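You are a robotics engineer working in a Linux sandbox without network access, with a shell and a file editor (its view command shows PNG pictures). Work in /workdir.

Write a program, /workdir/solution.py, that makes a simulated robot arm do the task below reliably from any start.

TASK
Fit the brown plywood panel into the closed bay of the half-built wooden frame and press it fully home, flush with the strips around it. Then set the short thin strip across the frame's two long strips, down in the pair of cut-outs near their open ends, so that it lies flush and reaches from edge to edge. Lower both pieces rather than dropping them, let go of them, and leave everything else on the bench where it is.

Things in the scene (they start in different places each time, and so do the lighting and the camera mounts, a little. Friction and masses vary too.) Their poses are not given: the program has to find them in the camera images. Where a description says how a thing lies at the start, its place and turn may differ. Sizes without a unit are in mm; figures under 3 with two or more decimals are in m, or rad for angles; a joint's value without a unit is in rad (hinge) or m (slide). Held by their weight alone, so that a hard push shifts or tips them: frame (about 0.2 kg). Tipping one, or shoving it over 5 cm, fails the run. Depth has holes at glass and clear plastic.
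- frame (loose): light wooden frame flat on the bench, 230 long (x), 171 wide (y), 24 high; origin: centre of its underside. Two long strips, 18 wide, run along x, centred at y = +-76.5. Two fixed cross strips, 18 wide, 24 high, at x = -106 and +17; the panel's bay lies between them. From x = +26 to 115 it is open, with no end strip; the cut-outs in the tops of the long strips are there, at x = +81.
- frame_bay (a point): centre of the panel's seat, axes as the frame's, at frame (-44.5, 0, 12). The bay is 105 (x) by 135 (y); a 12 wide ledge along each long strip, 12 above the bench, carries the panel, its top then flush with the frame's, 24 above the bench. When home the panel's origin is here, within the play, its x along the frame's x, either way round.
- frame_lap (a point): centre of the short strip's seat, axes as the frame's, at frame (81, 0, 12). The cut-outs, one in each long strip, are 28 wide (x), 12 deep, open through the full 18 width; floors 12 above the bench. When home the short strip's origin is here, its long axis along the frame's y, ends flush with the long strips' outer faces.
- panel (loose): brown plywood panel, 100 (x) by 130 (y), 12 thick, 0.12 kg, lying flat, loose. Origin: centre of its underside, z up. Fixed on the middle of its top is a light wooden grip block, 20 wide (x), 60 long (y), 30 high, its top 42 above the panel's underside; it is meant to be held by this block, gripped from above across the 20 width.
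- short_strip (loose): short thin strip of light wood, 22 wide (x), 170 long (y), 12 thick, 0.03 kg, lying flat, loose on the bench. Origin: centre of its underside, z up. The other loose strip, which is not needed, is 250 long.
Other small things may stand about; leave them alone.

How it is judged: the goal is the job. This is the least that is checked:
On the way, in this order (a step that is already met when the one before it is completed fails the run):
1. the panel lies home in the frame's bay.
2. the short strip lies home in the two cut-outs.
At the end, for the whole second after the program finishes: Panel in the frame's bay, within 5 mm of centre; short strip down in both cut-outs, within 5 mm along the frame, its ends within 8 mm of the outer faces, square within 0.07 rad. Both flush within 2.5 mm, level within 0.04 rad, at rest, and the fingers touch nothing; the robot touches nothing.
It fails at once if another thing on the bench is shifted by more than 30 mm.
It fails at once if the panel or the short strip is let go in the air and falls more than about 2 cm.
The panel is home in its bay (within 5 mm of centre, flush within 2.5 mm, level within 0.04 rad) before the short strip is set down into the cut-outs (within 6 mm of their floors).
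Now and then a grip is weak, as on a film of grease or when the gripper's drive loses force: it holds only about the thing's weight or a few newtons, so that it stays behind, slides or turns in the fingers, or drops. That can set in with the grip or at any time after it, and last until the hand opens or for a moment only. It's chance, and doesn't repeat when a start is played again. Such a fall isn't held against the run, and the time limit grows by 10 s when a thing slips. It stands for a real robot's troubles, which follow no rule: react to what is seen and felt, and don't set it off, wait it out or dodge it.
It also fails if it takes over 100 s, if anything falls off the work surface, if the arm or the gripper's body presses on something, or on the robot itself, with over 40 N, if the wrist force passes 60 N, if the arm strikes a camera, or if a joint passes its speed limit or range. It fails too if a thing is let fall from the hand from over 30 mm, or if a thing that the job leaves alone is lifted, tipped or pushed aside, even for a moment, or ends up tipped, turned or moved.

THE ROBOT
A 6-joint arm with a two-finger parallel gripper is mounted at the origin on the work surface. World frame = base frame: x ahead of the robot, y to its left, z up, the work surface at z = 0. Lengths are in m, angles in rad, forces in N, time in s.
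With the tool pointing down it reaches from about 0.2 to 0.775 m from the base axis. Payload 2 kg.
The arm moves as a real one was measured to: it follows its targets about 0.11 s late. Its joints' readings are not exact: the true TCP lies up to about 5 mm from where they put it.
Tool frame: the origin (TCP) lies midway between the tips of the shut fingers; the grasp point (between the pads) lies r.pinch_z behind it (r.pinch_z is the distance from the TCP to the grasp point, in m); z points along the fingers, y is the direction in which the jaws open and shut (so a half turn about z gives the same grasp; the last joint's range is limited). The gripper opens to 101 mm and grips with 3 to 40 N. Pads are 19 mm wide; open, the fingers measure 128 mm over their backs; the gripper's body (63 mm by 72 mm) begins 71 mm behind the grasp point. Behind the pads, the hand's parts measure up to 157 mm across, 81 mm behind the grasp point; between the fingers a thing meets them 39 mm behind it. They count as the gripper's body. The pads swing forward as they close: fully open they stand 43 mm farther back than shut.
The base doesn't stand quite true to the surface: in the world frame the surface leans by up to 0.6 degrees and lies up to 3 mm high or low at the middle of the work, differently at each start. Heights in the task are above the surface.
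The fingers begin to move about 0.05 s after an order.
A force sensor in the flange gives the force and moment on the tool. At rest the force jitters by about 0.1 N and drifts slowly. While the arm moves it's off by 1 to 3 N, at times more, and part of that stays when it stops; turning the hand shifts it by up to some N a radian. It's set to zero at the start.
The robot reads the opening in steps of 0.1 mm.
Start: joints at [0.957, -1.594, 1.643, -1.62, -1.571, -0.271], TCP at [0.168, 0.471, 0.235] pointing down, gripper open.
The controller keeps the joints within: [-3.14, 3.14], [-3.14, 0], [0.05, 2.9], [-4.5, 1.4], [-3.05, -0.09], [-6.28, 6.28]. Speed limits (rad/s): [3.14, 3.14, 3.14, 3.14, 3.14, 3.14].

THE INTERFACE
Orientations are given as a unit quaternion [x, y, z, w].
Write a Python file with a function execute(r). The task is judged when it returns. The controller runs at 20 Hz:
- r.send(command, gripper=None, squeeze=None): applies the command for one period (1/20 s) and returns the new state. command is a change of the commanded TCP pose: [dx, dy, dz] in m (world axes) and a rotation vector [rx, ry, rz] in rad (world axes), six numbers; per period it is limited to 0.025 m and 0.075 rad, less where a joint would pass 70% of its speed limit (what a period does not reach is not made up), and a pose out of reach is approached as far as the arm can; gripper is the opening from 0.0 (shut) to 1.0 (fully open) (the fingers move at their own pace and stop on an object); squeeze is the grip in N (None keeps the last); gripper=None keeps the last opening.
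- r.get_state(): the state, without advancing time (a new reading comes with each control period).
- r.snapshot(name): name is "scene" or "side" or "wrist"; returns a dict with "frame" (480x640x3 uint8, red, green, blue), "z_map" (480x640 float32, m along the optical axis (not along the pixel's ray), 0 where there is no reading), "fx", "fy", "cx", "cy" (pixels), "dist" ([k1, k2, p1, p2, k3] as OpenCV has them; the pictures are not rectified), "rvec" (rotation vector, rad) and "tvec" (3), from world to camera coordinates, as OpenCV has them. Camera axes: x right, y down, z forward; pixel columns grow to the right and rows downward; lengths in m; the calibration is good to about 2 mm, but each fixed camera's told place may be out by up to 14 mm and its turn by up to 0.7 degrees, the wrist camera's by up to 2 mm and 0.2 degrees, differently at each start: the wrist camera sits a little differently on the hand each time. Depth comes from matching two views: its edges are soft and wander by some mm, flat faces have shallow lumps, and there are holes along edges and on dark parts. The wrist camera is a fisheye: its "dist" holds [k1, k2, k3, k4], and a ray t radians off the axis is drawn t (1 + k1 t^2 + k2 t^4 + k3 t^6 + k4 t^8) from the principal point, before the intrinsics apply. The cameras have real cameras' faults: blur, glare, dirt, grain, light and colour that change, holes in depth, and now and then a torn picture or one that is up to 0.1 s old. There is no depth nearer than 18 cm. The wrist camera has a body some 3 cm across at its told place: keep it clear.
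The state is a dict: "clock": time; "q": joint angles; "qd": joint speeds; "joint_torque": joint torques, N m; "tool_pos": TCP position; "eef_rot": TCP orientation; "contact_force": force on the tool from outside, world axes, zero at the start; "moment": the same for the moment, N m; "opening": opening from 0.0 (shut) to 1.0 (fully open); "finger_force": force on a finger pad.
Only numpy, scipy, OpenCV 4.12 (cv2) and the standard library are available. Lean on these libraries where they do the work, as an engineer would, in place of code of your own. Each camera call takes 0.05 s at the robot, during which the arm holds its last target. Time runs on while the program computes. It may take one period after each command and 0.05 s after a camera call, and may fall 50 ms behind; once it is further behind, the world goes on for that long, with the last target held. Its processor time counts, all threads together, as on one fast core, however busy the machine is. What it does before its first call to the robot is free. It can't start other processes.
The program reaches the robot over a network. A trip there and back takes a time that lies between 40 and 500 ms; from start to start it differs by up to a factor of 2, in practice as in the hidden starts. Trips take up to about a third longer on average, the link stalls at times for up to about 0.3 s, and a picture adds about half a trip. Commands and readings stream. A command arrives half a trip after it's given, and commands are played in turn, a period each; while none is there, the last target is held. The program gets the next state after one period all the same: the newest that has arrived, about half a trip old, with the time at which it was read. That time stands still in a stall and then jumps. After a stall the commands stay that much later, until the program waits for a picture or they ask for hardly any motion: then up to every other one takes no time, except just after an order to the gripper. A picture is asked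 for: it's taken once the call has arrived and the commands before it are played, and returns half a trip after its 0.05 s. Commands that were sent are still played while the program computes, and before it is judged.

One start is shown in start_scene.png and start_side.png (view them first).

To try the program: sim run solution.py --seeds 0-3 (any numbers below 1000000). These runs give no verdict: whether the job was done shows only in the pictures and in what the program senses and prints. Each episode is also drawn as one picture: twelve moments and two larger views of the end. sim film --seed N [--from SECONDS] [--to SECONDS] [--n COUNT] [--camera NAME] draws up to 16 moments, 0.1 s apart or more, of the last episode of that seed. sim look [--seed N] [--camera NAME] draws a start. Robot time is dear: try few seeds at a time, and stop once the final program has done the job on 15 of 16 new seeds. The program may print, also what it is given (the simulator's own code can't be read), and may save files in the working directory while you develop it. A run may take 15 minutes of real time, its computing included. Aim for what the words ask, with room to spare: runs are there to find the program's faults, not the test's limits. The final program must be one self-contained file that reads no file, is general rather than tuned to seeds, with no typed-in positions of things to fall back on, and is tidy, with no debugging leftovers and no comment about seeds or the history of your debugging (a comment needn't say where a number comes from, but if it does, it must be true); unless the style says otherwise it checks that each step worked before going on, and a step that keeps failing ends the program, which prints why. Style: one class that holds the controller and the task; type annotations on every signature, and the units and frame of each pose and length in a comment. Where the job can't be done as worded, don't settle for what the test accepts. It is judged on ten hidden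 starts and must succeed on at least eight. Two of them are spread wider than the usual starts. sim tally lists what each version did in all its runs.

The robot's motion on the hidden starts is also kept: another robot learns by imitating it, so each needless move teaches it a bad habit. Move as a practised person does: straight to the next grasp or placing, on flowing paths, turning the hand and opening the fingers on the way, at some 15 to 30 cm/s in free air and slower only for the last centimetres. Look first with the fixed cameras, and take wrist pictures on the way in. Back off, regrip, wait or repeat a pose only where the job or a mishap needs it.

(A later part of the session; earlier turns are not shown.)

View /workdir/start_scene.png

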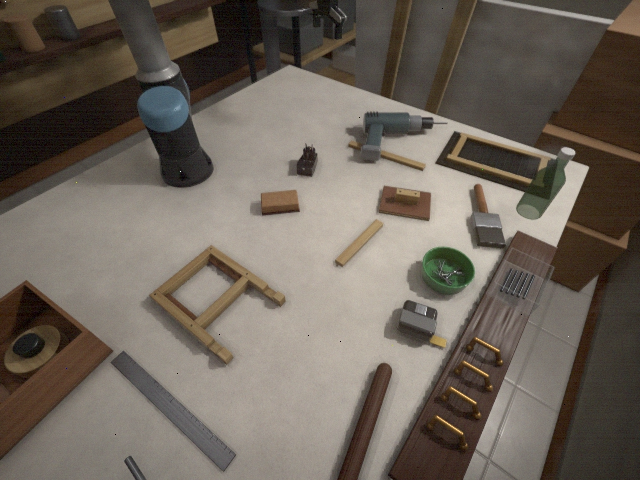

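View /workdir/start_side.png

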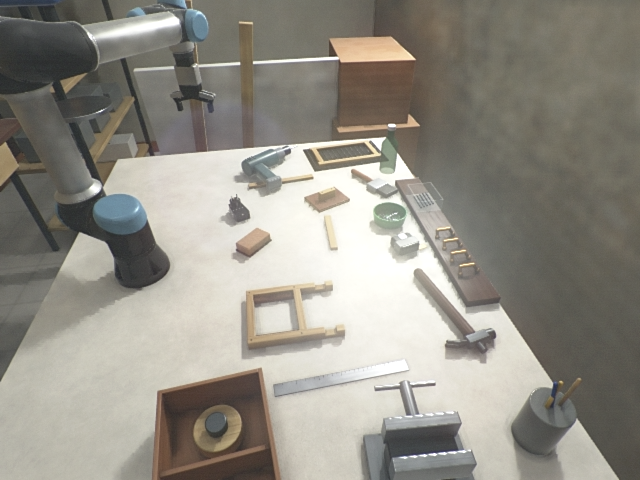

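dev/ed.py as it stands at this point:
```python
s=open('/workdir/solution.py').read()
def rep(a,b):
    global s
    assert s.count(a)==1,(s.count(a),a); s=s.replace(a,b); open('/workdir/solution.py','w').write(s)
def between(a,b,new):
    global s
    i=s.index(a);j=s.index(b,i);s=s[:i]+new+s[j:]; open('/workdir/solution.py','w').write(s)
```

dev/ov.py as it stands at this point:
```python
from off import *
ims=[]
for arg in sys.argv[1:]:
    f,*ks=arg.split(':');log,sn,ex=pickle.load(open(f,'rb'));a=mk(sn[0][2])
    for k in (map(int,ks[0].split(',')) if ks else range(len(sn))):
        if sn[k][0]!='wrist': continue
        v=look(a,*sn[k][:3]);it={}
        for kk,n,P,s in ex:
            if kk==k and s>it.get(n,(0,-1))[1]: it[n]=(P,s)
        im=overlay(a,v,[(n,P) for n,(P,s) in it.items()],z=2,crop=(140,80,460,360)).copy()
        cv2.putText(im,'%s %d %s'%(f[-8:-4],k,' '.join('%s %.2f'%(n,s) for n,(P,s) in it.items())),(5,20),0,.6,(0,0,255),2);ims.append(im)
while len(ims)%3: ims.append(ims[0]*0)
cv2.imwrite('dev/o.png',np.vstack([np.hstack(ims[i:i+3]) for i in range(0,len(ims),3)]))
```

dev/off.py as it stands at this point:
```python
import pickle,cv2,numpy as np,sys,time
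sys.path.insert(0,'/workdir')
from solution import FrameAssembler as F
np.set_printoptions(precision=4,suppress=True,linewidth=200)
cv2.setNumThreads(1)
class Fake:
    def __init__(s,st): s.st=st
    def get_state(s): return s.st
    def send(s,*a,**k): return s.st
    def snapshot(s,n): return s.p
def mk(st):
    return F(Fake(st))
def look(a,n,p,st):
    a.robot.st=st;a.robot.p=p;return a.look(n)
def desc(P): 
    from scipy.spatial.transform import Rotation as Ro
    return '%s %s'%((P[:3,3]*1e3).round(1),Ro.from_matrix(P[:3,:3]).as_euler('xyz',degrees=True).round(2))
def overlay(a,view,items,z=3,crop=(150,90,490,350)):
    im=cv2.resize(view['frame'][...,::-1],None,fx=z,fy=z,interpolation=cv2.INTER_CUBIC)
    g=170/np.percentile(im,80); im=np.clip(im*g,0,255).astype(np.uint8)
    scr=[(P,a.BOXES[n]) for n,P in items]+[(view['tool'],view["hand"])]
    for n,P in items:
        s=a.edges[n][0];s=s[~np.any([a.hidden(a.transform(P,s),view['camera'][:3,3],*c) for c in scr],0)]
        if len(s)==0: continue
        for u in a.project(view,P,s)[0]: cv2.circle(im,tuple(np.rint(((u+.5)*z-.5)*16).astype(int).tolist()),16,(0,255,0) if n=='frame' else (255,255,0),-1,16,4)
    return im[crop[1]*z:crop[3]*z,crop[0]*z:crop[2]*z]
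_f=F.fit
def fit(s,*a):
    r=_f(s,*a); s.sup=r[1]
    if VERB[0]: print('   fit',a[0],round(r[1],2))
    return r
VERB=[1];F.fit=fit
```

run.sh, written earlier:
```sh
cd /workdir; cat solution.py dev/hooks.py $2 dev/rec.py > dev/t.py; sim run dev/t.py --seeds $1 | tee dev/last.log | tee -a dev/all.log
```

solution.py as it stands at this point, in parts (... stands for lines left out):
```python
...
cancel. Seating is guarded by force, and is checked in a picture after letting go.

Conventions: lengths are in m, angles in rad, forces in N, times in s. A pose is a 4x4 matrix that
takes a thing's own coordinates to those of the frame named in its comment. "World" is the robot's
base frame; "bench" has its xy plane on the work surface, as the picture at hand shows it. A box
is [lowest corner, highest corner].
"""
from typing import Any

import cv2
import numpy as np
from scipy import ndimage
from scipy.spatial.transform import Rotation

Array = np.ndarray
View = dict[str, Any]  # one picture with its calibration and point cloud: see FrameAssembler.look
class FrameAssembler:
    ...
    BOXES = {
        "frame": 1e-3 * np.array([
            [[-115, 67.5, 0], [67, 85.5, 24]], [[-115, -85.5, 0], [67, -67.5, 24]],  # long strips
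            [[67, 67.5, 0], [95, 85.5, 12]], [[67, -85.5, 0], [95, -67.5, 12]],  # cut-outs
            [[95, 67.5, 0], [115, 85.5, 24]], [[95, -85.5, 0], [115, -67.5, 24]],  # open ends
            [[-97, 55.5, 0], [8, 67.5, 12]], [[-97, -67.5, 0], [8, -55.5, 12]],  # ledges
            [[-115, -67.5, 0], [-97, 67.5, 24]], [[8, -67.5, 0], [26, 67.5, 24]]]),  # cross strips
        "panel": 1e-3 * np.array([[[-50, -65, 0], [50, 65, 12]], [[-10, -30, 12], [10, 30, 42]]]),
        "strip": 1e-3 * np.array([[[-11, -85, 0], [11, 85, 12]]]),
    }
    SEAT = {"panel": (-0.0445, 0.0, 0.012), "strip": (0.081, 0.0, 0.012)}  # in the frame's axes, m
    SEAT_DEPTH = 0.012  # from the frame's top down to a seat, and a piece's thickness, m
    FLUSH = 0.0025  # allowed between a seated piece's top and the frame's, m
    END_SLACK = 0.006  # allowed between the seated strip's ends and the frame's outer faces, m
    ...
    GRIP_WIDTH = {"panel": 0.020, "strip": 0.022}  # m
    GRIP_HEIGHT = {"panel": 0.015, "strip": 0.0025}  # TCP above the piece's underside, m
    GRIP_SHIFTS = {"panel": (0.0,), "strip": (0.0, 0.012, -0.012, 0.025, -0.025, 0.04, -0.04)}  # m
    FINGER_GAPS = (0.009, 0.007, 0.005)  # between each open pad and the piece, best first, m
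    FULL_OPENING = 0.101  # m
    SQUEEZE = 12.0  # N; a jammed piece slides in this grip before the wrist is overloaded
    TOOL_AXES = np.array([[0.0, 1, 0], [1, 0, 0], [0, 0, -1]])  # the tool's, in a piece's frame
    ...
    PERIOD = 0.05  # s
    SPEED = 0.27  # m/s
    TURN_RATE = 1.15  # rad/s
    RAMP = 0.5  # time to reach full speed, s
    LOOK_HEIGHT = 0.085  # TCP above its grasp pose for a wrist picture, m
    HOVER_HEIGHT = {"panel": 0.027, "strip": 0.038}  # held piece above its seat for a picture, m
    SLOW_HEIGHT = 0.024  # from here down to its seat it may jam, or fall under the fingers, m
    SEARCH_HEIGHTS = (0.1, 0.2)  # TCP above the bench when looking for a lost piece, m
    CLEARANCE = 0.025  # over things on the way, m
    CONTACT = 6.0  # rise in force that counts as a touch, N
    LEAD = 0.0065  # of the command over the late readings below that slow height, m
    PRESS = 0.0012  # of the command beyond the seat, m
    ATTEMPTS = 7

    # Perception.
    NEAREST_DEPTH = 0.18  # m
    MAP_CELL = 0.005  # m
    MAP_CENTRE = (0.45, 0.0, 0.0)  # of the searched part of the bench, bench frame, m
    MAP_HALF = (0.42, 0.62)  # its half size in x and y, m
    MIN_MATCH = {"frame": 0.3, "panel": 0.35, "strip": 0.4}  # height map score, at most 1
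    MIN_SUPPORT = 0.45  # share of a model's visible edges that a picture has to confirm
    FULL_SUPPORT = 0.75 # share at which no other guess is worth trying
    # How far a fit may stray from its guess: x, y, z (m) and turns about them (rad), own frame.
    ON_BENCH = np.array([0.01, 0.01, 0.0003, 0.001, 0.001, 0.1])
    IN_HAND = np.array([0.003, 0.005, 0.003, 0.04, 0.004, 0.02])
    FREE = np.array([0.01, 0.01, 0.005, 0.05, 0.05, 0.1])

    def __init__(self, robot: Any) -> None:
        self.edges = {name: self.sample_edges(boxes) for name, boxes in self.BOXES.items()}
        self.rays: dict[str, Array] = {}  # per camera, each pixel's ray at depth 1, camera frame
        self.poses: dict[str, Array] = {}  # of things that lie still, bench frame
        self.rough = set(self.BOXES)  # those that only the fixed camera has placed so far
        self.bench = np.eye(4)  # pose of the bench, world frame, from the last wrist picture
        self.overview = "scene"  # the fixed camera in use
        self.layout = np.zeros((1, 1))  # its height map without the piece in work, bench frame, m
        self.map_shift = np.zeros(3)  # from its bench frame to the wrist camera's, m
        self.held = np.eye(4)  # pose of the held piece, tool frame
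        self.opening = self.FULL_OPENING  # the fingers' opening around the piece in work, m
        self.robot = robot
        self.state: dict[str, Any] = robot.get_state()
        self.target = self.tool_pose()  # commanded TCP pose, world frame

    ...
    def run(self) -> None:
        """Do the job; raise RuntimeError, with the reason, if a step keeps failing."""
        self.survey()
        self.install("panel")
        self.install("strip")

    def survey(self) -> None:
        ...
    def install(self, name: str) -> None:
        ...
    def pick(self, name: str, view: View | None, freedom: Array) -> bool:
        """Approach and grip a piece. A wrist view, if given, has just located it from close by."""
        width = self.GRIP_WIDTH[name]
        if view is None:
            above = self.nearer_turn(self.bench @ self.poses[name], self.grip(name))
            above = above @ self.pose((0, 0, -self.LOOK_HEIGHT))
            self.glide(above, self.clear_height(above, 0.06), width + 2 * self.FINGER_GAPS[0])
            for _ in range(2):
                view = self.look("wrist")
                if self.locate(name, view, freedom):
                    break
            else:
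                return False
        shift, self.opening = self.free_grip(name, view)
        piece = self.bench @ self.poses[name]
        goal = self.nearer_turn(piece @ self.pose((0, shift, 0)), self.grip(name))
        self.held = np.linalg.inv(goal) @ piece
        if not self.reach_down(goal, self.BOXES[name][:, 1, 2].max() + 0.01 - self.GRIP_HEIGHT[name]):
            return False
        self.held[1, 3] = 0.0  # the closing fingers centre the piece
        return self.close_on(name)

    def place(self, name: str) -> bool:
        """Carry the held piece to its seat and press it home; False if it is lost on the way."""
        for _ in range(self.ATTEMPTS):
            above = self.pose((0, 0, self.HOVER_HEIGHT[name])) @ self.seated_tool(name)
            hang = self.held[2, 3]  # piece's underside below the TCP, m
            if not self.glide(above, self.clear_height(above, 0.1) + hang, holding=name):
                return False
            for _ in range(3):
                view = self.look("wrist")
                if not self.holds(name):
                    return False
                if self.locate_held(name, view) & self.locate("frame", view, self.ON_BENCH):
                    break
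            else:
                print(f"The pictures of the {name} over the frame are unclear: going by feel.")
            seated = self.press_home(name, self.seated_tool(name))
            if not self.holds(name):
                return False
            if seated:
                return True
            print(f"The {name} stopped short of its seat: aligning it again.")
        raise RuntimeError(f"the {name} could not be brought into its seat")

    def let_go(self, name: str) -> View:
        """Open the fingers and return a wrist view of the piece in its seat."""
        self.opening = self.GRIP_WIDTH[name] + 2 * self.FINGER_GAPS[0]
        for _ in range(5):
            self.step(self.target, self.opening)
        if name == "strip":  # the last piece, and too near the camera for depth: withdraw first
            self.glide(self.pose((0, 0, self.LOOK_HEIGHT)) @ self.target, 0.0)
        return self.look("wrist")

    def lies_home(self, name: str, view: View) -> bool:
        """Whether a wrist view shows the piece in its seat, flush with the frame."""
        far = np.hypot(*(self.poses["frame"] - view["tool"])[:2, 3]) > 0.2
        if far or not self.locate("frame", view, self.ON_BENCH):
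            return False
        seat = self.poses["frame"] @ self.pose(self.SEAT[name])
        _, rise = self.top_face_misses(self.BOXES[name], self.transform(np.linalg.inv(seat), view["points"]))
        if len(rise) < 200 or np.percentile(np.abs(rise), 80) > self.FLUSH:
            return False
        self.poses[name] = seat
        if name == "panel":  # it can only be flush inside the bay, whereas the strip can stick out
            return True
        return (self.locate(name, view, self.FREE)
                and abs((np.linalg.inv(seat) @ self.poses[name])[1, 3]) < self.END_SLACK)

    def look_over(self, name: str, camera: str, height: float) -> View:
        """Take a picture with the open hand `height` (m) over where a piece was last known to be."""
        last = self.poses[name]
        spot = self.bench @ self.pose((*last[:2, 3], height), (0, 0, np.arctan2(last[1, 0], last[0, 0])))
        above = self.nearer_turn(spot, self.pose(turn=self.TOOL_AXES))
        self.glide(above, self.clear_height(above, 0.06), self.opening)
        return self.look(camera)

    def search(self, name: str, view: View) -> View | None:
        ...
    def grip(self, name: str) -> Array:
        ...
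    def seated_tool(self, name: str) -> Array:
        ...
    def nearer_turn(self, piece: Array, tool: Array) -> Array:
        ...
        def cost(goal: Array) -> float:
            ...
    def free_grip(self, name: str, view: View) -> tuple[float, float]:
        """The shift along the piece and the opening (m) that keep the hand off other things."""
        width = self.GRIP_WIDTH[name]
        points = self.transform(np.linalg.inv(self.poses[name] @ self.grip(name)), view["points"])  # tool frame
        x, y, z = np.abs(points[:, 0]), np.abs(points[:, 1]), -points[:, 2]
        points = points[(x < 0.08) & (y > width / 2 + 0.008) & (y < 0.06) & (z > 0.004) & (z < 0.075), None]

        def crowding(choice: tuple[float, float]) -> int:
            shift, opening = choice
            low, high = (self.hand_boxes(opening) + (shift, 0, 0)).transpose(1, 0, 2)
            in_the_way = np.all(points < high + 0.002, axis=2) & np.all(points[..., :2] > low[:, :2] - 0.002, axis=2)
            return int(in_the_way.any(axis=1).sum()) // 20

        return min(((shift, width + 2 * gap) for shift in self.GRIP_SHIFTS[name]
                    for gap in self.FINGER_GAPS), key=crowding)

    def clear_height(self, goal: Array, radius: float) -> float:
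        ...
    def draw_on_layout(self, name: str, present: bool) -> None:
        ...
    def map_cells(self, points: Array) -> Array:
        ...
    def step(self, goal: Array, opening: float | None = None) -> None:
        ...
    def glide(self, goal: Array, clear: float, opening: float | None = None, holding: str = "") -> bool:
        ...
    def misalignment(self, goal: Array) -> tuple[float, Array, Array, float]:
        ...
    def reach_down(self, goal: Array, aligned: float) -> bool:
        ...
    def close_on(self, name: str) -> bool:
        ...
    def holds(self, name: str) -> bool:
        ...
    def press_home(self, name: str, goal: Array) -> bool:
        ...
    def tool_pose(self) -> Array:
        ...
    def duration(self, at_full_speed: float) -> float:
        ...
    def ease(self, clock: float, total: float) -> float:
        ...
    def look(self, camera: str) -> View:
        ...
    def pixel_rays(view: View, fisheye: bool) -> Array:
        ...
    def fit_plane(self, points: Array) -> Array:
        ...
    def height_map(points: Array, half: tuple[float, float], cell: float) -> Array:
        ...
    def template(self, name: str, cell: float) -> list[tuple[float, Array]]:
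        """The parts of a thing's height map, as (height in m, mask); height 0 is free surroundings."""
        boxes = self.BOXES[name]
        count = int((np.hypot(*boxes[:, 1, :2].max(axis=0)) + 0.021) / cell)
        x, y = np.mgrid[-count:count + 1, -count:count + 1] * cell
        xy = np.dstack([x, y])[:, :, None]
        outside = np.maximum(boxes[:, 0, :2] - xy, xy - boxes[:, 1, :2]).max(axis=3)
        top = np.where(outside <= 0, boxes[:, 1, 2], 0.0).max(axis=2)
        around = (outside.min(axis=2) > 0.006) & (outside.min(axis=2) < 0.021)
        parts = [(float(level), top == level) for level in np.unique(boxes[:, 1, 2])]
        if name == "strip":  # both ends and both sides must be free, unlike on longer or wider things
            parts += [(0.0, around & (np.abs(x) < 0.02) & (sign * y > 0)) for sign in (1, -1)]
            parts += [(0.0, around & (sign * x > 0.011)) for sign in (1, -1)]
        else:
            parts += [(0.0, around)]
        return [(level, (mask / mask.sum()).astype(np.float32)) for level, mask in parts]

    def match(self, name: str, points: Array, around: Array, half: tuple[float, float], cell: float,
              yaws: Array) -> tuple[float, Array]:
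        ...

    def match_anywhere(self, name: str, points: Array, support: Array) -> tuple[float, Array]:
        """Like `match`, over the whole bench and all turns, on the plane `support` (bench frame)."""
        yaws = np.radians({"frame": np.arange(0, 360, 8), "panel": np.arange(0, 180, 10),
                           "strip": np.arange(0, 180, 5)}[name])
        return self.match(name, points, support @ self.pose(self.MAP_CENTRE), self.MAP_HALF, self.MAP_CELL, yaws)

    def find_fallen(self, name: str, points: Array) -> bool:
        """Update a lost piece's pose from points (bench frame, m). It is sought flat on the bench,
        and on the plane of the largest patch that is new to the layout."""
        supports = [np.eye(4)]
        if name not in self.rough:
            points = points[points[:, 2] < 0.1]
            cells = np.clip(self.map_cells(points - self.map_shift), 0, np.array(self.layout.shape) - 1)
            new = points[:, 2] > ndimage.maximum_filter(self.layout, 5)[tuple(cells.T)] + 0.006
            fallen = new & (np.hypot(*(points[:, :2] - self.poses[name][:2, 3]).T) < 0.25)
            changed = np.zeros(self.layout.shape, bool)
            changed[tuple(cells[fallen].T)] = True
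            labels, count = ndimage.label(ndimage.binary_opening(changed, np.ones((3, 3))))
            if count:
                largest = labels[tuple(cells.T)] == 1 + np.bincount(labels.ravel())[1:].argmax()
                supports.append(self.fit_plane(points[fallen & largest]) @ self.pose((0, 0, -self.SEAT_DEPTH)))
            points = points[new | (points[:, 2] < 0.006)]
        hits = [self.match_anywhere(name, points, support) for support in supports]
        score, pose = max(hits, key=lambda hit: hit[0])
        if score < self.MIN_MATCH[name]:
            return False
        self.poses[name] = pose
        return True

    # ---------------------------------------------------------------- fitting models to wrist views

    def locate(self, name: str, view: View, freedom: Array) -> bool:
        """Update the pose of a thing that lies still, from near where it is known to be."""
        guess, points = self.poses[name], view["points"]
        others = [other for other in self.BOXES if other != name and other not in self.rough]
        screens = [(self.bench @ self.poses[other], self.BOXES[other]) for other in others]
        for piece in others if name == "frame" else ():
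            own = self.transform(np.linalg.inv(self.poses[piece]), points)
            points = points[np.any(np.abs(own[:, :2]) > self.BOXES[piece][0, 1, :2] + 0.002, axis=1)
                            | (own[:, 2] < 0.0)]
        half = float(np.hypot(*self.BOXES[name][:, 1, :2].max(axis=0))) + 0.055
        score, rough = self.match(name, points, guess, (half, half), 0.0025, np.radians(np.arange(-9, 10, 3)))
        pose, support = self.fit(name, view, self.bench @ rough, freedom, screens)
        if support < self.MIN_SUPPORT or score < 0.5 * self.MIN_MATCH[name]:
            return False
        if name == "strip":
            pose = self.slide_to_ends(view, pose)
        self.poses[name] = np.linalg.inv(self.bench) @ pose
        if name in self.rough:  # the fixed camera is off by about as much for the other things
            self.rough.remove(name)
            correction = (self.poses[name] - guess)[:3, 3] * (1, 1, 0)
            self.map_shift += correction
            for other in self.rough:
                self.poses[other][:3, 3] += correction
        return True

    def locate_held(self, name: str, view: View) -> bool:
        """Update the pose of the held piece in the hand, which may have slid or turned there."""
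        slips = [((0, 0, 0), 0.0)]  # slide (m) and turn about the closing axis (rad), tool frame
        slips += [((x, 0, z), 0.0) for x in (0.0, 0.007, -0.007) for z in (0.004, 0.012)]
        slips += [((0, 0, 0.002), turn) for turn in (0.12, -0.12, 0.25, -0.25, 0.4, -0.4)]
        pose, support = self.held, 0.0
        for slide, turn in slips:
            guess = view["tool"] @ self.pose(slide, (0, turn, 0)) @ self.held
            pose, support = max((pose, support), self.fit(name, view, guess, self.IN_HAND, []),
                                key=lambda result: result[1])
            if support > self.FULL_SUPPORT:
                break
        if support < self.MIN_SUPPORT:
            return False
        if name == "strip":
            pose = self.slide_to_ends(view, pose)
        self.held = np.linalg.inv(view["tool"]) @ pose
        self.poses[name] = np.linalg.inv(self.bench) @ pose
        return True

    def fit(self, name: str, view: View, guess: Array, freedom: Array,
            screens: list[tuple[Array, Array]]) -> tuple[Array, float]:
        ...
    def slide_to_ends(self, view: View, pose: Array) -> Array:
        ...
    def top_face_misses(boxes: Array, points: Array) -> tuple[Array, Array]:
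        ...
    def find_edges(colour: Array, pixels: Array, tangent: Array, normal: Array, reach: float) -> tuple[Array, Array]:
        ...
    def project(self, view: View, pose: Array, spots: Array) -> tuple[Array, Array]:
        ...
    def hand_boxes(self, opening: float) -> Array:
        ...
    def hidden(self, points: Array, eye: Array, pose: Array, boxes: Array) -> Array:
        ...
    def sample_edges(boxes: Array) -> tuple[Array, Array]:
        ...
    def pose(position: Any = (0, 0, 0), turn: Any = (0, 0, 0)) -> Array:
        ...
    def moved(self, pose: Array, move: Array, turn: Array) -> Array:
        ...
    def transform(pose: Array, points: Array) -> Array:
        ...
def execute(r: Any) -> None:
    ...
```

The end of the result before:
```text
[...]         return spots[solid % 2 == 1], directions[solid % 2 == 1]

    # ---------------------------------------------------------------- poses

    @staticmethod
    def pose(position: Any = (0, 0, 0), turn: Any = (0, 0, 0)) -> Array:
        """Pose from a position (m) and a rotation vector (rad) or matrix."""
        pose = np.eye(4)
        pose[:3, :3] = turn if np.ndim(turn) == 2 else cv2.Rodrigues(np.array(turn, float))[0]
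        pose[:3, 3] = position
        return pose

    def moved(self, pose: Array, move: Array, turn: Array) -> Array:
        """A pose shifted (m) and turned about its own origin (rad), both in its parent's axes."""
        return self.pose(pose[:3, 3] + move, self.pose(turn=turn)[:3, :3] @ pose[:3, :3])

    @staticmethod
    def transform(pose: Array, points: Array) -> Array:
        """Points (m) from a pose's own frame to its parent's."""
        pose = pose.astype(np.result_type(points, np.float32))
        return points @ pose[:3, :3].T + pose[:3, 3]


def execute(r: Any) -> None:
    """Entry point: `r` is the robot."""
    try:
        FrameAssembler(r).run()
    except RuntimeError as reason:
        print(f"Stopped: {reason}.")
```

```bash
cd /workdir; python3 - <<'E'
import sys;sys.path.insert(0,'dev')
from ed import *
rep("FULL_SUPPORT = 0.75 #","FULL_SUPPORT = 0.75  #")
rep("    MIN_SUPPORT =","    SURE_MATCH = 0.6  # score at which the height map alone will do, should the colour be spoilt\n    MIN_SUPPORT =")
rep("from typing import Any\n","from operator import itemgetter\nfrom typing import Any\n")
rep("key=lambda hit: hit[0]","key=itemgetter(0)")
rep('''self.IN_HAND, []),
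                                key=lambda result: result[1])''','''self.IN_HAND, []), key=itemgetter(1))''')
between('''        half = float(np.hypot''','''        if name == "strip":
            pose = self.slide''','''        half = float(np.hypot(*self.BOXES[name][:, 1, :2].max(axis=0))) + 0.055  # of the searched square, m
        score, matched = self.match(name, points, guess, (half, half), 0.0025, np.radians(np.arange(-9, 10, 3)))
        pose, support = self.fit(name, view, self.bench @ matched, freedom, screens)
        if score < (self.SURE_MATCH if support < self.MIN_SUPPORT else 0.5 * self.MIN_MATCH[name]):
            return False
        if support < self.MIN_SUPPORT:
            pose = self.bench @ matched
''')
rep('''                if self.locate_held(name, view) & self.locate("frame", view, self.ON_BENCH):''',
'''                piece_seen = self.locate_held(name, view)
                if self.locate("frame", view, self.ON_BENCH) and piece_seen:''')
rep('''        width = self.GRIP_WIDTH[name]
        if view is None:
''','''        if view is None:
            self.opening = self.GRIP_WIDTH[name] + 2 * self.FINGER_GAPS[0]
''')
rep("0.06), width + 2 * self.FINGER_GAPS[0])","0.06), self.opening)")
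rep("# of things that lie still, bench frame","# where each thing was last known to be, bench frame")
rep("from close by.\"\"\"","from close by.\n        `freedom` is passed on to `fit`.\"\"\"")
E
awk 'length>120{print FILENAME":"FNR": "length}' solution.py; sed -n 262,440p solution.py; bash dev/run.sh 30-33 | grep -v "locate frame"
```

```text
        def crowding(choice: tuple[float, float]) -> int:
            shift, opening = choice
            low, high = (self.hand_boxes(opening) + (shift, 0, 0)).transpose(1, 0, 2)
            in_the_way = np.all(points < high + 0.002, axis=2) & np.all(points[..., :2] > low[:, :2] - 0.002, axis=2)
            return int(in_the_way.any(axis=1).sum()) // 20

        return min(((shift, width + 2 * gap) for shift in self.GRIP_SHIFTS[name]
                    for gap in self.FINGER_GAPS), key=crowding)

    def clear_height(self, goal: Array, radius: float) -> float:
        """World z (m) that clears all within `radius` (m) of the way to `goal` (world frame)."""
        ends = self.map_cells(np.array([self.target[:3, 3], goal[:3, 3]]) - self.map_shift)
        way = np.zeros(self.layout.shape, np.uint8)
        cv2.line(way, ends[0, ::-1].tolist(), ends[1, ::-1].tolist(), 1, int(2 * radius / self.MAP_CELL))
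        tallest = np.clip(self.layout[way > 0].max(initial=0.0), 0.03, 0.2)
        return float(self.transform(self.bench, goal[:3, 3] * (1, 1, 0))[2] + tallest + self.CLEARANCE)

    def draw_on_layout(self, name: str, present: bool) -> None:
        """Enter a piece in the layout at its known pose, or wipe it from there."""
        for low, high in self.BOXES[name]:
            half = high[:2] + (0.0 if present else 0.015)
            corners = [(sx * half[0], sy * half[1], 0) for sx, sy in ((1, 1), (1, -1), (-1, -1), (-1, 1))]
            cells = self.map_cells(self.transform(self.poses[name], np.array(corners)) - self.map_shift)
            top = self.poses[name][2, 3] + high[2] if present else 0.0
            cv2.fillConvexPoly(self.layout, cells[:, ::-1].astype(np.int32), float(top))

    def map_cells(self, points: Array) -> Array:
        """Layout rows and columns of points (fixed camera's bench frame, m)."""
        return np.rint((points[:, :2] - self.MAP_CENTRE[:2] + self.MAP_HALF) / self.MAP_CELL).astype(int)

    # ---------------------------------------------------------------- motion

    def step(self, goal: Array, opening: float | None = None) -> None:
        """Command one period towards a TCP pose (world frame), and the fingers' opening (m)."""
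        move = goal[:3, 3] - self.target[:3, 3]
        turn = Rotation.from_matrix(goal[:3, :3] @ self.target[:3, :3].T).as_rotvec()
        share = 1.0 / max(1.0, np.linalg.norm(move) / 0.02, np.linalg.norm(turn) / 0.07)
        self.target = self.moved(self.target, share * move, share * turn)
        gripper = None if opening is None else opening / self.FULL_OPENING
        self.state = self.robot.send(share * np.r_[move, turn], gripper=gripper,
                                     squeeze=None if opening is None else self.SQUEEZE)

    def glide(self, goal: Array, clear: float, opening: float | None = None, holding: str = "") -> bool:
        """Flow up, across and down to a TCP pose (world frame), crossing at world z `clear` (m) or
        above. Brake and return False if the piece named in `holding` is lost."""
        start = self.target
        move = goal[:3, 3] - start[:3, 3]
        turn = Rotation.from_matrix(goal[:3, :3] @ start[:3, :3].T).as_rotvec()
        far = np.hypot(*move[:2]) > 0.02
        rise = max((clear if far else goal[2, 3]) - start[2, 3], 0.0)
        sink = max(clear - goal[2, 3], 0.0) if far else 0.0
        across = move + (0, 0, sink - rise)
        rise_time = self.duration(rise / self.SPEED)
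        sink_time = max(self.duration(sink / self.SPEED), 0.6) if sink > 0.0 else 0.0  # gently: a picture follows
        cross_time = self.duration(max(np.linalg.norm(across) / self.SPEED,
                                       np.linalg.norm(turn) / self.TURN_RATE))
        cross_from = 0.45 * rise_time
        sink_from = max(cross_from + cross_time - 0.6 * sink_time, rise_time)
        end = max(cross_from + cross_time, sink_from + sink_time)
        clock, pace, lost = 0.0, 1.0, False
        while clock < end - 1e-3 and pace > 0.0:
            clock += pace * self.PERIOD
            crossed = self.ease(clock - cross_from, cross_time)
            lift = rise * self.ease(clock, rise_time) - sink * self.ease(clock - sink_from, sink_time)
            self.step(self.moved(start, crossed * across + (0, 0, lift), crossed * turn), opening)
            opening = None
            lost = lost or (bool(holding) and not self.holds(holding))
            pace -= 0.2 * lost
        return not lost

    def misalignment(self, goal: Array) -> tuple[float, Array, Array, float]:
        """How the target stands to a TCP pose (world frame): its height (m) up that pose's tool axis,
        its offset (m) from the axis and its turn (rad) in world axes, and the time (s) to undo both."""
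        offset = self.target[:3, 3] - goal[:3, 3]
        height = float(-offset @ goal[:3, 2])
        aside = offset + height * goal[:3, 2]
        turn = Rotation.from_matrix(self.target[:3, :3] @ goal[:3, :3].T).as_rotvec()
        needed = max(np.linalg.norm(aside) / self.SPEED, np.linalg.norm(turn) / self.TURN_RATE)
        return height, aside, turn, max(self.duration(needed), 0.25)

    def reach_down(self, goal: Array, aligned: float) -> bool:
        """Lower the open fingers to a TCP pose (world frame), in line from `aligned` (m) above it.
        False if they meet something."""
        height, aside, turn, align_time = self.misalignment(goal)
        rest = self.state["contact_force"][2]
        unaligned_speed = max(height - aligned, 0.005) / align_time
        clock = speed = 0.0
        while height > 0.0:
            opening = None if clock else self.opening
            clock += self.PERIOD
            braking = np.sqrt(0.03 ** 2 + 1.2 * max(height - 0.003 - speed * self.PERIOD, 0.0))
            speed = min(speed + 0.8 * self.PERIOD, braking, 0.2, unaligned_speed if clock < align_time else 0.2)
            height = max(height - speed * self.PERIOD, 0.0)
            left = 1.0 - self.ease(clock, align_time)
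            self.step(self.moved(goal, left * aside - height * goal[:3, 2], left * turn), opening)
            if self.state["contact_force"][2] - rest > 1.5 * self.CONTACT:
                self.step(self.pose((0, 0, 0.003)) @ self.tool_pose())
                return False
        return True

    def close_on(self, name: str) -> bool:
        """Shut the fingers; whether they stopped on the piece."""
        self.step(self.target, 0.0)
        for _ in range(40):
            before = self.state
            self.step(self.target)
            fresh = self.state["clock"] > before["clock"]
            still = fresh and abs(self.state["opening"] - before["opening"]) < 0.003
            gap = self.state["opening"] * self.FULL_OPENING - self.GRIP_WIDTH[name]
            if abs(gap) < 0.003 and (still or self.state["finger_force"] > self.SQUEEZE / 2):
                return True
            if gap < -0.006:
                break
        return False

    def holds(self, name: str) -> bool:
        """Whether the piece is still between the pads; while it is, note where it would fall."""
        if self.state["opening"] * self.FULL_OPENING < self.GRIP_WIDTH[name] - 0.004:
            return False
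        self.poses[name] = np.linalg.inv(self.bench) @ self.tool_pose() @ self.held
        return True

    def press_home(self, name: str, goal: Array) -> bool:
        """Lower the held piece to its seat (TCP pose, world frame) and press it in. False if it is
        lost or stops short."""
        height, aside, turn, align_time = self.misalignment(goal)
        rest = self.state["contact_force"][2]
        speed = 0.0
        for clock in np.arange(self.PERIOD, 8.0, self.PERIOD):
            reported = float((goal[:3, 3] - self.state["tool_pos"]) @ goal[:3, 2])  # height, m
            if not self.holds(name) or self.state["contact_force"][2] - rest > self.CONTACT or reported < -0.003:
                break
            lead = min(reported, self.SLOW_HEIGHT) - height
            speed = min(speed + 0.6 * self.PERIOD, 0.02 + 6 * max(height - self.SLOW_HEIGHT, 0.0),
                        10 * max(self.LEAD - lead, 0.0))
            lowest = min(height, self.SEAT_DEPTH + 0.003) if clock < align_time else min(reported, 0.0) - self.PRESS
            height = max(height - speed * self.PERIOD, lowest)
            left = 1.0 - self.ease(clock, align_time)
            self.step(self.moved(goal, left * aside - height * goal[:3, 2], left * turn))
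        if reported < 0.004 and self.holds(name):
            return True
        self.step(self.tool_pose())
        return False

    def tool_pose(self) -> Array:
        """Last reported TCP pose, world frame."""
        return self.pose(self.state["tool_pos"], Rotation.from_quat(self.state["eef_rot"]).as_matrix())

    def duration(self, at_full_speed: float) -> float:
        """Time (s) for a move from rest to rest that would take `at_full_speed` (s) without ramps."""
        ramp = min(self.RAMP, np.sqrt(at_full_speed * self.RAMP))
        return float(at_full_speed + ramp if at_full_speed > self.RAMP else 2 * ramp)

    def ease(self, clock: float, total: float) -> float:
        """Share of a move of `total` (s) that is done at `clock` (s), with sine-shaped ramps."""
        if not 0.0 < clock < total:
            return float(clock > 0.0)
        if clock > total / 2:
            return 1.0 - self.ease(total - clock, total)
        ramp = min(self.RAMP, total / 2)
        ramped = min(clock, ramp)
        return float(clock - ramped / 2 - ramp / (2 * np.pi) * np.sin(np.pi * ramped / ramp)) / (total - ramp)

    # ---------------------------------------------------------------- pictures and height maps

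    def look(self, camera: str) -> View:
        """Take a picture. Added to it: "camera" and "tool" (poses, world frame), "hand" (boxes,
        tool frame), "matrix" (the intrinsics) and "points" (the depth readings, bench frame, m)."""
        wrist = camera == "wrist"
        for _ in range(3 * wrist):  # the arm lags its target
            self.step(self.target)
        view = dict(self.robot.snapshot(camera))
        self.state = self.robot.get_state()
        view["tool"] = self.tool_pose()
        view["hand"] = self.hand_boxes(self.state["opening"] * self.FULL_OPENING)
        if wrist and np.abs(view["tool"] - self.target)[:3, 3].max() > 0.001:
            self.target = view["tool"]  # the controller has cut a move short, or a press has ended
        view["matrix"] = np.array([[view["fx"], 0, view["cx"]], [0, view["fy"], view["cy"]], [0, 0, 1]])
        view["camera"] = np.linalg.inv(self.pose(view["tvec"], view["rvec"]))
seed 30: ran (21.14 s, 0.93 s of it while the program computed)
  peaks (forces smoothed over 0.04 s; joint_speed as a share of its limit): {'wrist_N': 20.67, 'joint_speed': 0.27}
  printed:
    0.24 survey    m0.53 m0.63 m0.84
    2.68 locate panel True [368.6 241.3  -0. ] [-0.   -0.    2.13] m0.76 0.95
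    2.68 free_grip panel  (0.0, 0.038)
    4.05 close_on panel True 19.7 mm 13.0 N held [ 0.  0. 15.] [180.   0.  90.]
    6.87 locate_held panel True [ 0.7  0.8 15. ] [179.65   0.02  90.05] 0.78
    8.79 press_home panel True from 6.87 h -0.1 F 18.7
    9.52 lies_home panel True ERR [-0.  0.  0.] [ 0.  0. -0.] n 4555 med 0.2 p80 1.0
    The panel is home.
    11.93 locate strip True [568.2 124.6  -0.1] [-0.    0.   72.97] m0.74 0.97
    11.93 free_grip strip  (0.0, 0.039999999999999994)
    13.25 close_on strip True 21.5 mm 11.2 N held [-0.   0.   2.5] [180.   0.  90.]
    15.84 locate_held strip True [-1.2  0.3  2.7] [179.85  -0.01  90.41] 0.98
    18.02 press_home strip True from 15.84 h -0.3 F 11.3
    19.54 locate strip True [608.9 -84.5  11.9] [-0.08  1.66  3.93] m0.82 1.0
    19.54 lies_home strip True ERR [ 0.4  0.5 -0. ] [-0.07  1.7   0.28] n 1577 med -0.0 p80 0.8
    The strip is home.
    LOG /workdir/logs/r21512040179.pkl
seed 31: ran (21.76 s, 0.92 s of it while the program computed)
  peaks (forces smoothed over 0.04 s; joint_speed as a share of its limit): {'wrist_N': 18.32, 'joint_speed': 0.47}
  printed:
    0.21 survey    m0.57 m0.66 m0.83
    3.25 locate panel True [572.  228.6  -0.1] [-0.01  0.   28.43] m0.76 0.86
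    3.25 free_grip panel  (0.0, 0.038)
    4.58 close_on panel True 19.7 mm 13.0 N held [ 0.  0. 15.] [180.   0.  90.]
    7.46 locate_held panel True [ 0.5  1.9 18.3] [-179.89    0.03   89.7 ] 0.83
    9.64 press_home panel True from 7.46 h -0.1 F 15.2
    10.39 lies_home panel True ERR [0. 0. 0.] [0. 0. 0.] n 5279 med 0.1 p80 0.9
    The panel is home.
    12.60 locate strip True [587.4  48.6  -0.1] [  0.    -0.   122.75] m0.75 1.0
    12.60 free_grip strip  (0.0, 0.039999999999999994)
    14.07 close_on strip True 21.4 mm 11.0 N held [0.  0.  2.5] [180.   0. -90.]
    16.48 locate_held strip True [-0.7  2.   2.3] [-179.94    0.01  -89.96] 0.94
    18.65 press_home strip True from 16.48 h 0.0 F 13.4
    20.19 locate strip True [ 651.  -160.3   11.9] [  0.01   1.33 -13.18] m0.78 1.0
    20.19 lies_home strip True ERR [ 0.4 -0.1 -0.1] [0.03 1.36 0.03] n 1545 med -0.1 p80 0.8
    The strip is home.
    LOG /workdir/logs/r21512193113.pkl
seed 32: ran (23.31 s, 1.06 s of it while the program computed)
  peaks (forces smoothed over 0.04 s; joint_speed as a share of its limit): {'wrist_N': 17.43, 'joint_speed': 0.35}
  printed:
    0.28 survey    m0.58 m0.57 m0.82
    2.97 locate panel True [451.2 244.7  -0.1] [  0.01   0.   117.12] m0.76 1.0
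    2.97 free_grip panel  (0.0, 0.038)
    4.36 close_on panel True 19.7 mm 10.9 N held [-0.  0. 15.] [-180.    0.  -90.]
    7.69 locate_held panel True [ 1.1  0.4 14.8] [-179.36    0.03  -90.76] 0.72 0.73 0.75 0.72 0.74 0.68 0.63 0.65 0.71 0.71 0.84
    9.93 press_home panel True from 7.69 h 0.1 F 11.0
    10.73 lies_home panel True ERR [-0. -0.  0.] [ 0.  0. -0.] n 4359 med 0.2 p80 1.0
    The panel is home.
    13.40 locate strip True [563.4  99.   -0.1] [-0.    0.   36.75] m0.72 0.91
    13.40 free_grip strip  (0.0, 0.039999999999999994)
    14.76 close_on strip True 21.5 mm 10.7 N held [0.  0.  2.5] [180.   0.  90.]
    17.66 locate_held strip True [-0.3  0.4  2.8] [179.84  -0.03  89.52] 0.94
    20.02 press_home strip True from 17.66 h -0.2 F 9.7
    21.70 locate strip True [ 672.4 -218.3   11.9] [-0.03  1.82 -5.27] m0.81 1.0
    21.70 lies_home strip True ERR [-0.3  0.6 -0.1] [-0.01  1.86 -0.03] n 1557 med -0.1 p80 0.9
    The strip is home.
    LOG /workdir/logs/r21513766776.pkl
seed 33: ran (23.92 s, 1.11 s of it while the program computed)
  peaks (forces smoothed over 0.04 s; joint_speed as a share of its limit): {'wrist_N': 14.8, 'joint_speed': 0.53}
  printed:
    0.22 survey    m0.47 m0.54 m0.79
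    2.65 locate panel True [368.3 252.7  -0.1] [  0.     0.   135.36] m0.73 1.0
    2.65 free_grip panel  (0.0, 0.038)
    4.07 close_on panel True 19.7 mm 11.3 N held [ 0.  0. 15.] [180.   0. -90.]
    7.18 locate_held panel True [ 0.7  0.2 14.9] [-179.71    0.1   -89.82] 0.83
    9.86 press_home panel True from 7.18 h -3.0 F 2.2
    10.59 lies_home panel False ERR [ 0. -0. -3.] [  0.   0. 180.] n 3409 med 0.1 p80 1.0
    The panel does not lie home: looking for it again.
    11.96 lies_home panel True ERR [0. 0. 0.] [-0.  0.  0.] n 6298 med -0.0 p80 0.9
    The panel is home.
    14.47 locate strip True [535.1 101.8  -0.1] [ 0.   -0.   80.46] m0.67 0.98
    14.47 free_grip strip  (0.0, 0.039999999999999994)
    15.80 close_on strip True 21.4 mm 10.9 N held [0.  0.  2.5] [-180.    0.  -90.]
    18.70 locate_held strip True [-0.7  0.8  2.7] [-179.92    0.    -90.27] 0.94
    20.82 press_home strip True from 18.70 h -0.3 F 12.5
    22.34 locate strip True [ 506.3 -190.7   11.9] [ -0.1    1.48 -11.26] m0.80 1.0
    22.34 lies_home strip True ERR [-0.3  0.3 -0.2] [-0.09  1.5  -0.1 ] n 1561 med -0.1 p80 0.9
    The strip is home.
    LOG /workdir/logs/r21515896558.pkl
seed 30 drawn, picture: /workdir/pics/film_34_30.png
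seed 31 drawn, picture: /workdir/pics/film_34_31.png
seed 32 drawn, picture: /workdir/pics/film_34_32.png
seed 33 drawn, picture: /workdir/pics/film_34_33.png
4 run
```

```bash
cd /workdir; grep -A9 "7.18 locate_held" dev/last.log; grep -h "locate frame" dev/all.log | awk '{print $(NF-1),$NF}' | sort | head -12 | tr '\n' ';'; python3 dev/ov.py logs/r21515896558.pkl:2,3,4 logs/r21513766776.pkl:2,3,5
```

View /workdir/dev/o.png

```text
    7.18 locate_held panel True [ 0.7  0.2 14.9] [-179.71    0.1   -89.82] 0.83
    7.18 locate frame True [ 427.4 -174.1   -0. ] [ -0.     0.   -11.25] m0.48 0.93
    9.86 press_home panel True from 7.18 h -3.0 F 2.2
    10.59 locate frame False [ 427.4 -174.1   -0. ] [ -0.     0.   -11.25] m0.23 0.37
    10.59 lies_home panel False ERR [ 0. -0. -3.] [  0.   0. 180.] n 3409 med 0.1 p80 1.0
    The panel does not lie home: looking for it again.
    11.96 locate frame True [ 427.3 -174.1   -0. ] [ -0.01   0.   -11.17] m0.49 0.94
    11.96 lies_home panel True ERR [0. 0. 0.] [-0.  0.  0.] n 6298 med -0.0 p80 0.9
    The panel is home.
    14.47 locate strip True [535.1 101.8  -0.1] [ 0.   -0.   80.46] m0.67 0.98
m0.23 0.37;m0.24 0.89;m0.24 0.89;m0.25 0.84;m0.25 0.86;m0.25 0.86;m0.26 0.89;m0.26 0.92;m0.26 0.96;m0.28 0.78;m0.29 0.86;m0.29 0.88;
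```

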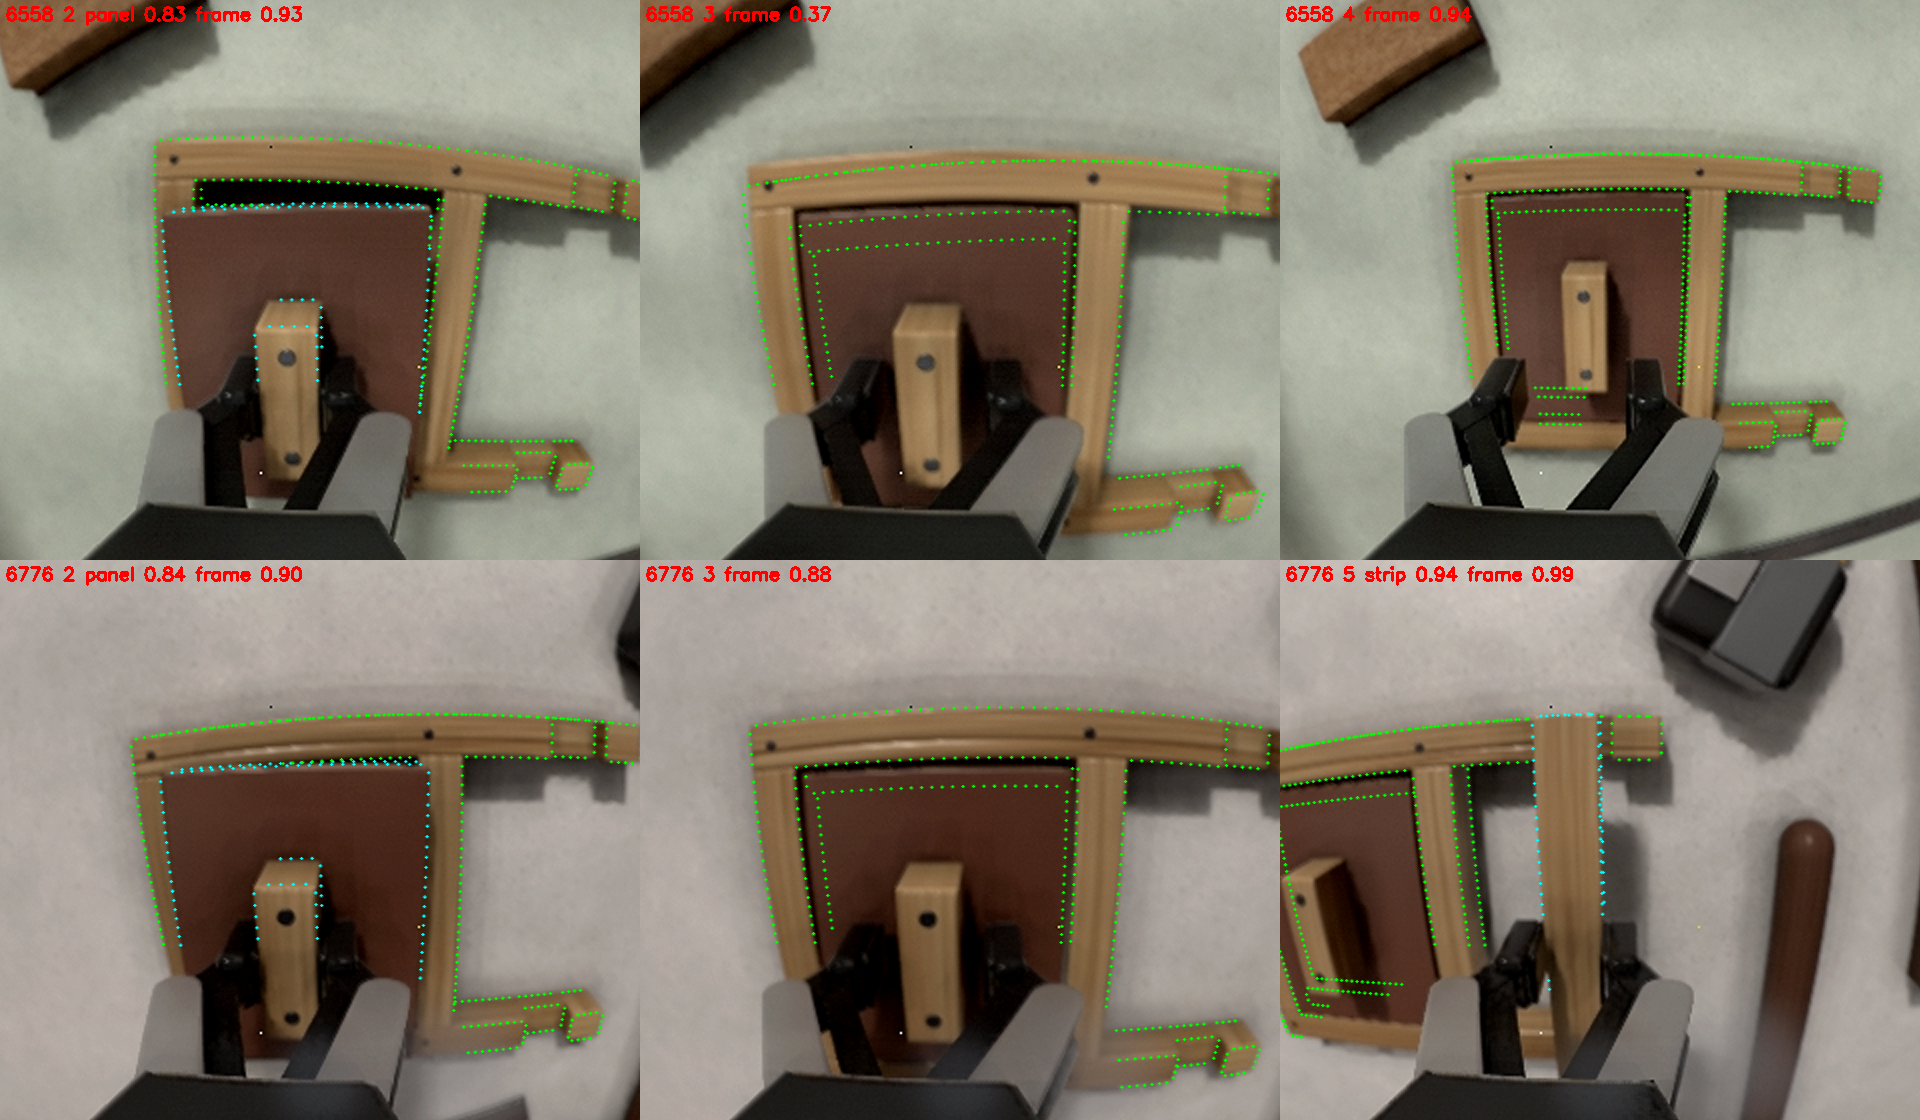

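```bash
cd /workdir; python3 - <<'E'
import sys;sys.path.insert(0,'dev')
from ed import *
between('    def locate(','    def locate_held(','''    def locate(self, name: str, view: View, freedom: Array) -> bool:
        """Update the pose of a thing that lies still, from near where it is known to be."""
        guess = self.poses[name]
        others = [other for other in self.BOXES if other != name and other not in self.rough]
        screens = [(self.bench @ self.poses[other], self.BOXES[other]) for other in others]
        pose, support = self.bench @ guess, 0.0  # world frame
        if name == "frame" and name not in self.rough:  # it has most likely stayed where it was
            pose, support = self.fit(name, view, pose, freedom, screens)
        if support < self.FULL_SUPPORT:
            score, matched = self.match_nearby(name, view["points"], others if name == "frame" else [])
            pose, support = max((pose, support), self.fit(name, view, self.bench @ matched, freedom, screens),
                                key=itemgetter(1))
            if score < (self.SURE_MATCH if support < self.MIN_SUPPORT else 0.5 * self.MIN_MATCH[name]):
                return False
            if support < self.MIN_SUPPORT:
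                pose = self.bench @ matched
        if name == "strip":
            pose = self.slide_to_ends(view, pose)
        self.poses[name] = np.linalg.inv(self.bench) @ pose
        if name in self.rough:  # the fixed camera is off by about as much for the other things
            self.rough.remove(name)
            correction = (self.poses[name] - guess)[:3, 3] * (1, 1, 0)
            self.map_shift += correction
            for other in self.rough:
                self.poses[other][:3, 3] += correction
        return True

''')
rep('''    def find_fallen(''','''    def match_nearby(self, name: str, points: Array, ignored: list[str]) -> tuple[float, Array]:
        """Like `match`, finely and around the thing's known pose, without the `ignored` pieces' points."""
        for piece in ignored:
            own = self.transform(np.linalg.inv(self.poses[piece]), points)
            beside = np.any(np.abs(own[:, :2]) > self.BOXES[piece][0, 1, :2] + 0.002, axis=1)
            points = points[beside | (own[:, 2] < 0.0)]
        half = float(np.hypot(*self.BOXES[name][:, 1, :2].max(axis=0))) + 0.055  # of the searched square, m
        return self.match(name, points, self.poses[name], (half, half), 0.0025, np.radians(np.arange(-9, 10, 3)))

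    def find_fallen(''')
rep('''            lead = min(reported, self.SLOW_HEIGHT) - height
''','''            lead = min(reported, self.SLOW_HEIGHT) - height  # how far a jam could be overrun, m
''')
rep('''            lowest = min(height''','''            # Stay over the rim until in line; after that, go on to just beyond the seat.
            lowest = min(height''')
rep('''            braking = np.sqrt(0.03 ** 2 + 1.2 * max(height - 0.003 - speed * self.PERIOD, 0.0))
''','''            braking = np.sqrt(0.03 ** 2 + 1.2 * max(height - 0.003 - speed * self.PERIOD, 0.0))  # m/s
''')
rep('''        for low, high in self.BOXES[name]:
            half = high[:2] + (0.0 if present else 0.015)''','''        for _, high in self.BOXES[name]:
            half = high[:2] + (0.0 if present else 0.015)  # m''')
rep('''        if name == "strip":  # the last piece, and too near the camera for depth: withdraw first''','''        if name == "strip":  # the last piece, and too near the camera for depth: withdraw first''')
rep('''        """Do the job;''','''        """Do the job;''')
rep('''        self.poses[name] = seat
        if name''','''        self.poses[name] = seat
        if name''')
rep('''        self.state = self.robot.send(share * np.r_[move, turn], gripper=gripper,
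                                     squeeze=None if opening is None else self.SQUEEZE)''','''        self.state = self.robot.send(share * np.r_[move, turn], gripper=gripper,
                                     squeeze=None if opening is None else self.SQUEEZE)''')
E
cat > dev/t8.py <<'E'
from off import *
import glob
VERB[0]=0
# how well does a wrong (shifted) frame guess get rejected?
for f in sorted(glob.glob('logs/r215*.pkl')):
    log,sn,ex=pickle.load(open(f,'rb'));a=mk(sn[0][2]);ks=[k for k,n,P,s in ex if n=='frame']
    for k in (ks[1],ks[-2]):
        v=look(a,*sn[k][:3]);P=[P for kk,n,P,s in ex if n=='frame' and s>.8 and kk<=k][-1];B=np.linalg.inv(a.bench)@P;B[2,3]=0
        o=[]
        for d in((0,0),(.002,.002),(.005,0),(-.008,0),(.015,0),(0,.005),(0,-.009)):
            a.rough={'strip'};a.poses={'frame':B@a.pose((*d,0)),'panel':B@a.pose(a.SEAT['panel']),'strip':np.eye(4)}
            ok=a.locate('frame',v,a.ON_BENCH);o.append('%d %.1f'%(ok,np.hypot(*(a.poses['frame']-B)[:2,3])*1e3))
        print(f[-8:],k,o)
E
python3 dev/t8.py; awk 'length>120' solution.py
```

```text
0179.pkl 3 ['1 0.0', '1 0.1', '1 0.1', '1 0.0', '1 0.1', '1 0.0', '1 0.1']
0179.pkl 5 ['1 0.0', '1 0.1', '1 0.8', '1 0.1', '1 0.0', '1 0.2', '1 0.0']
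3113.pkl 3 ['1 0.0', '1 0.0', '1 0.0', '1 0.0', '1 0.0', '1 0.1', '1 0.0']
3113.pkl 5 ['1 0.0', '1 0.2', '1 0.6', '1 0.1', '1 0.0', '1 0.2', '1 0.0']
6776.pkl 3 ['1 0.0', '1 0.0', '1 0.0', '1 0.0', '1 0.0', '1 0.0', '1 0.0']
6776.pkl 5 ['1 0.1', '1 0.1', '1 0.9', '1 0.1', '1 0.1', '1 0.4', '1 0.1']
6558.pkl 3 ['1 0.2', '1 0.2', '1 3.4', '1 0.2', '1 18.2', '1 0.2', '0 9.0']
6558.pkl 6 ['1 0.0', '1 0.3', '1 0.2', '1 0.0', '1 0.0', '1 0.4', '1 0.0']
```

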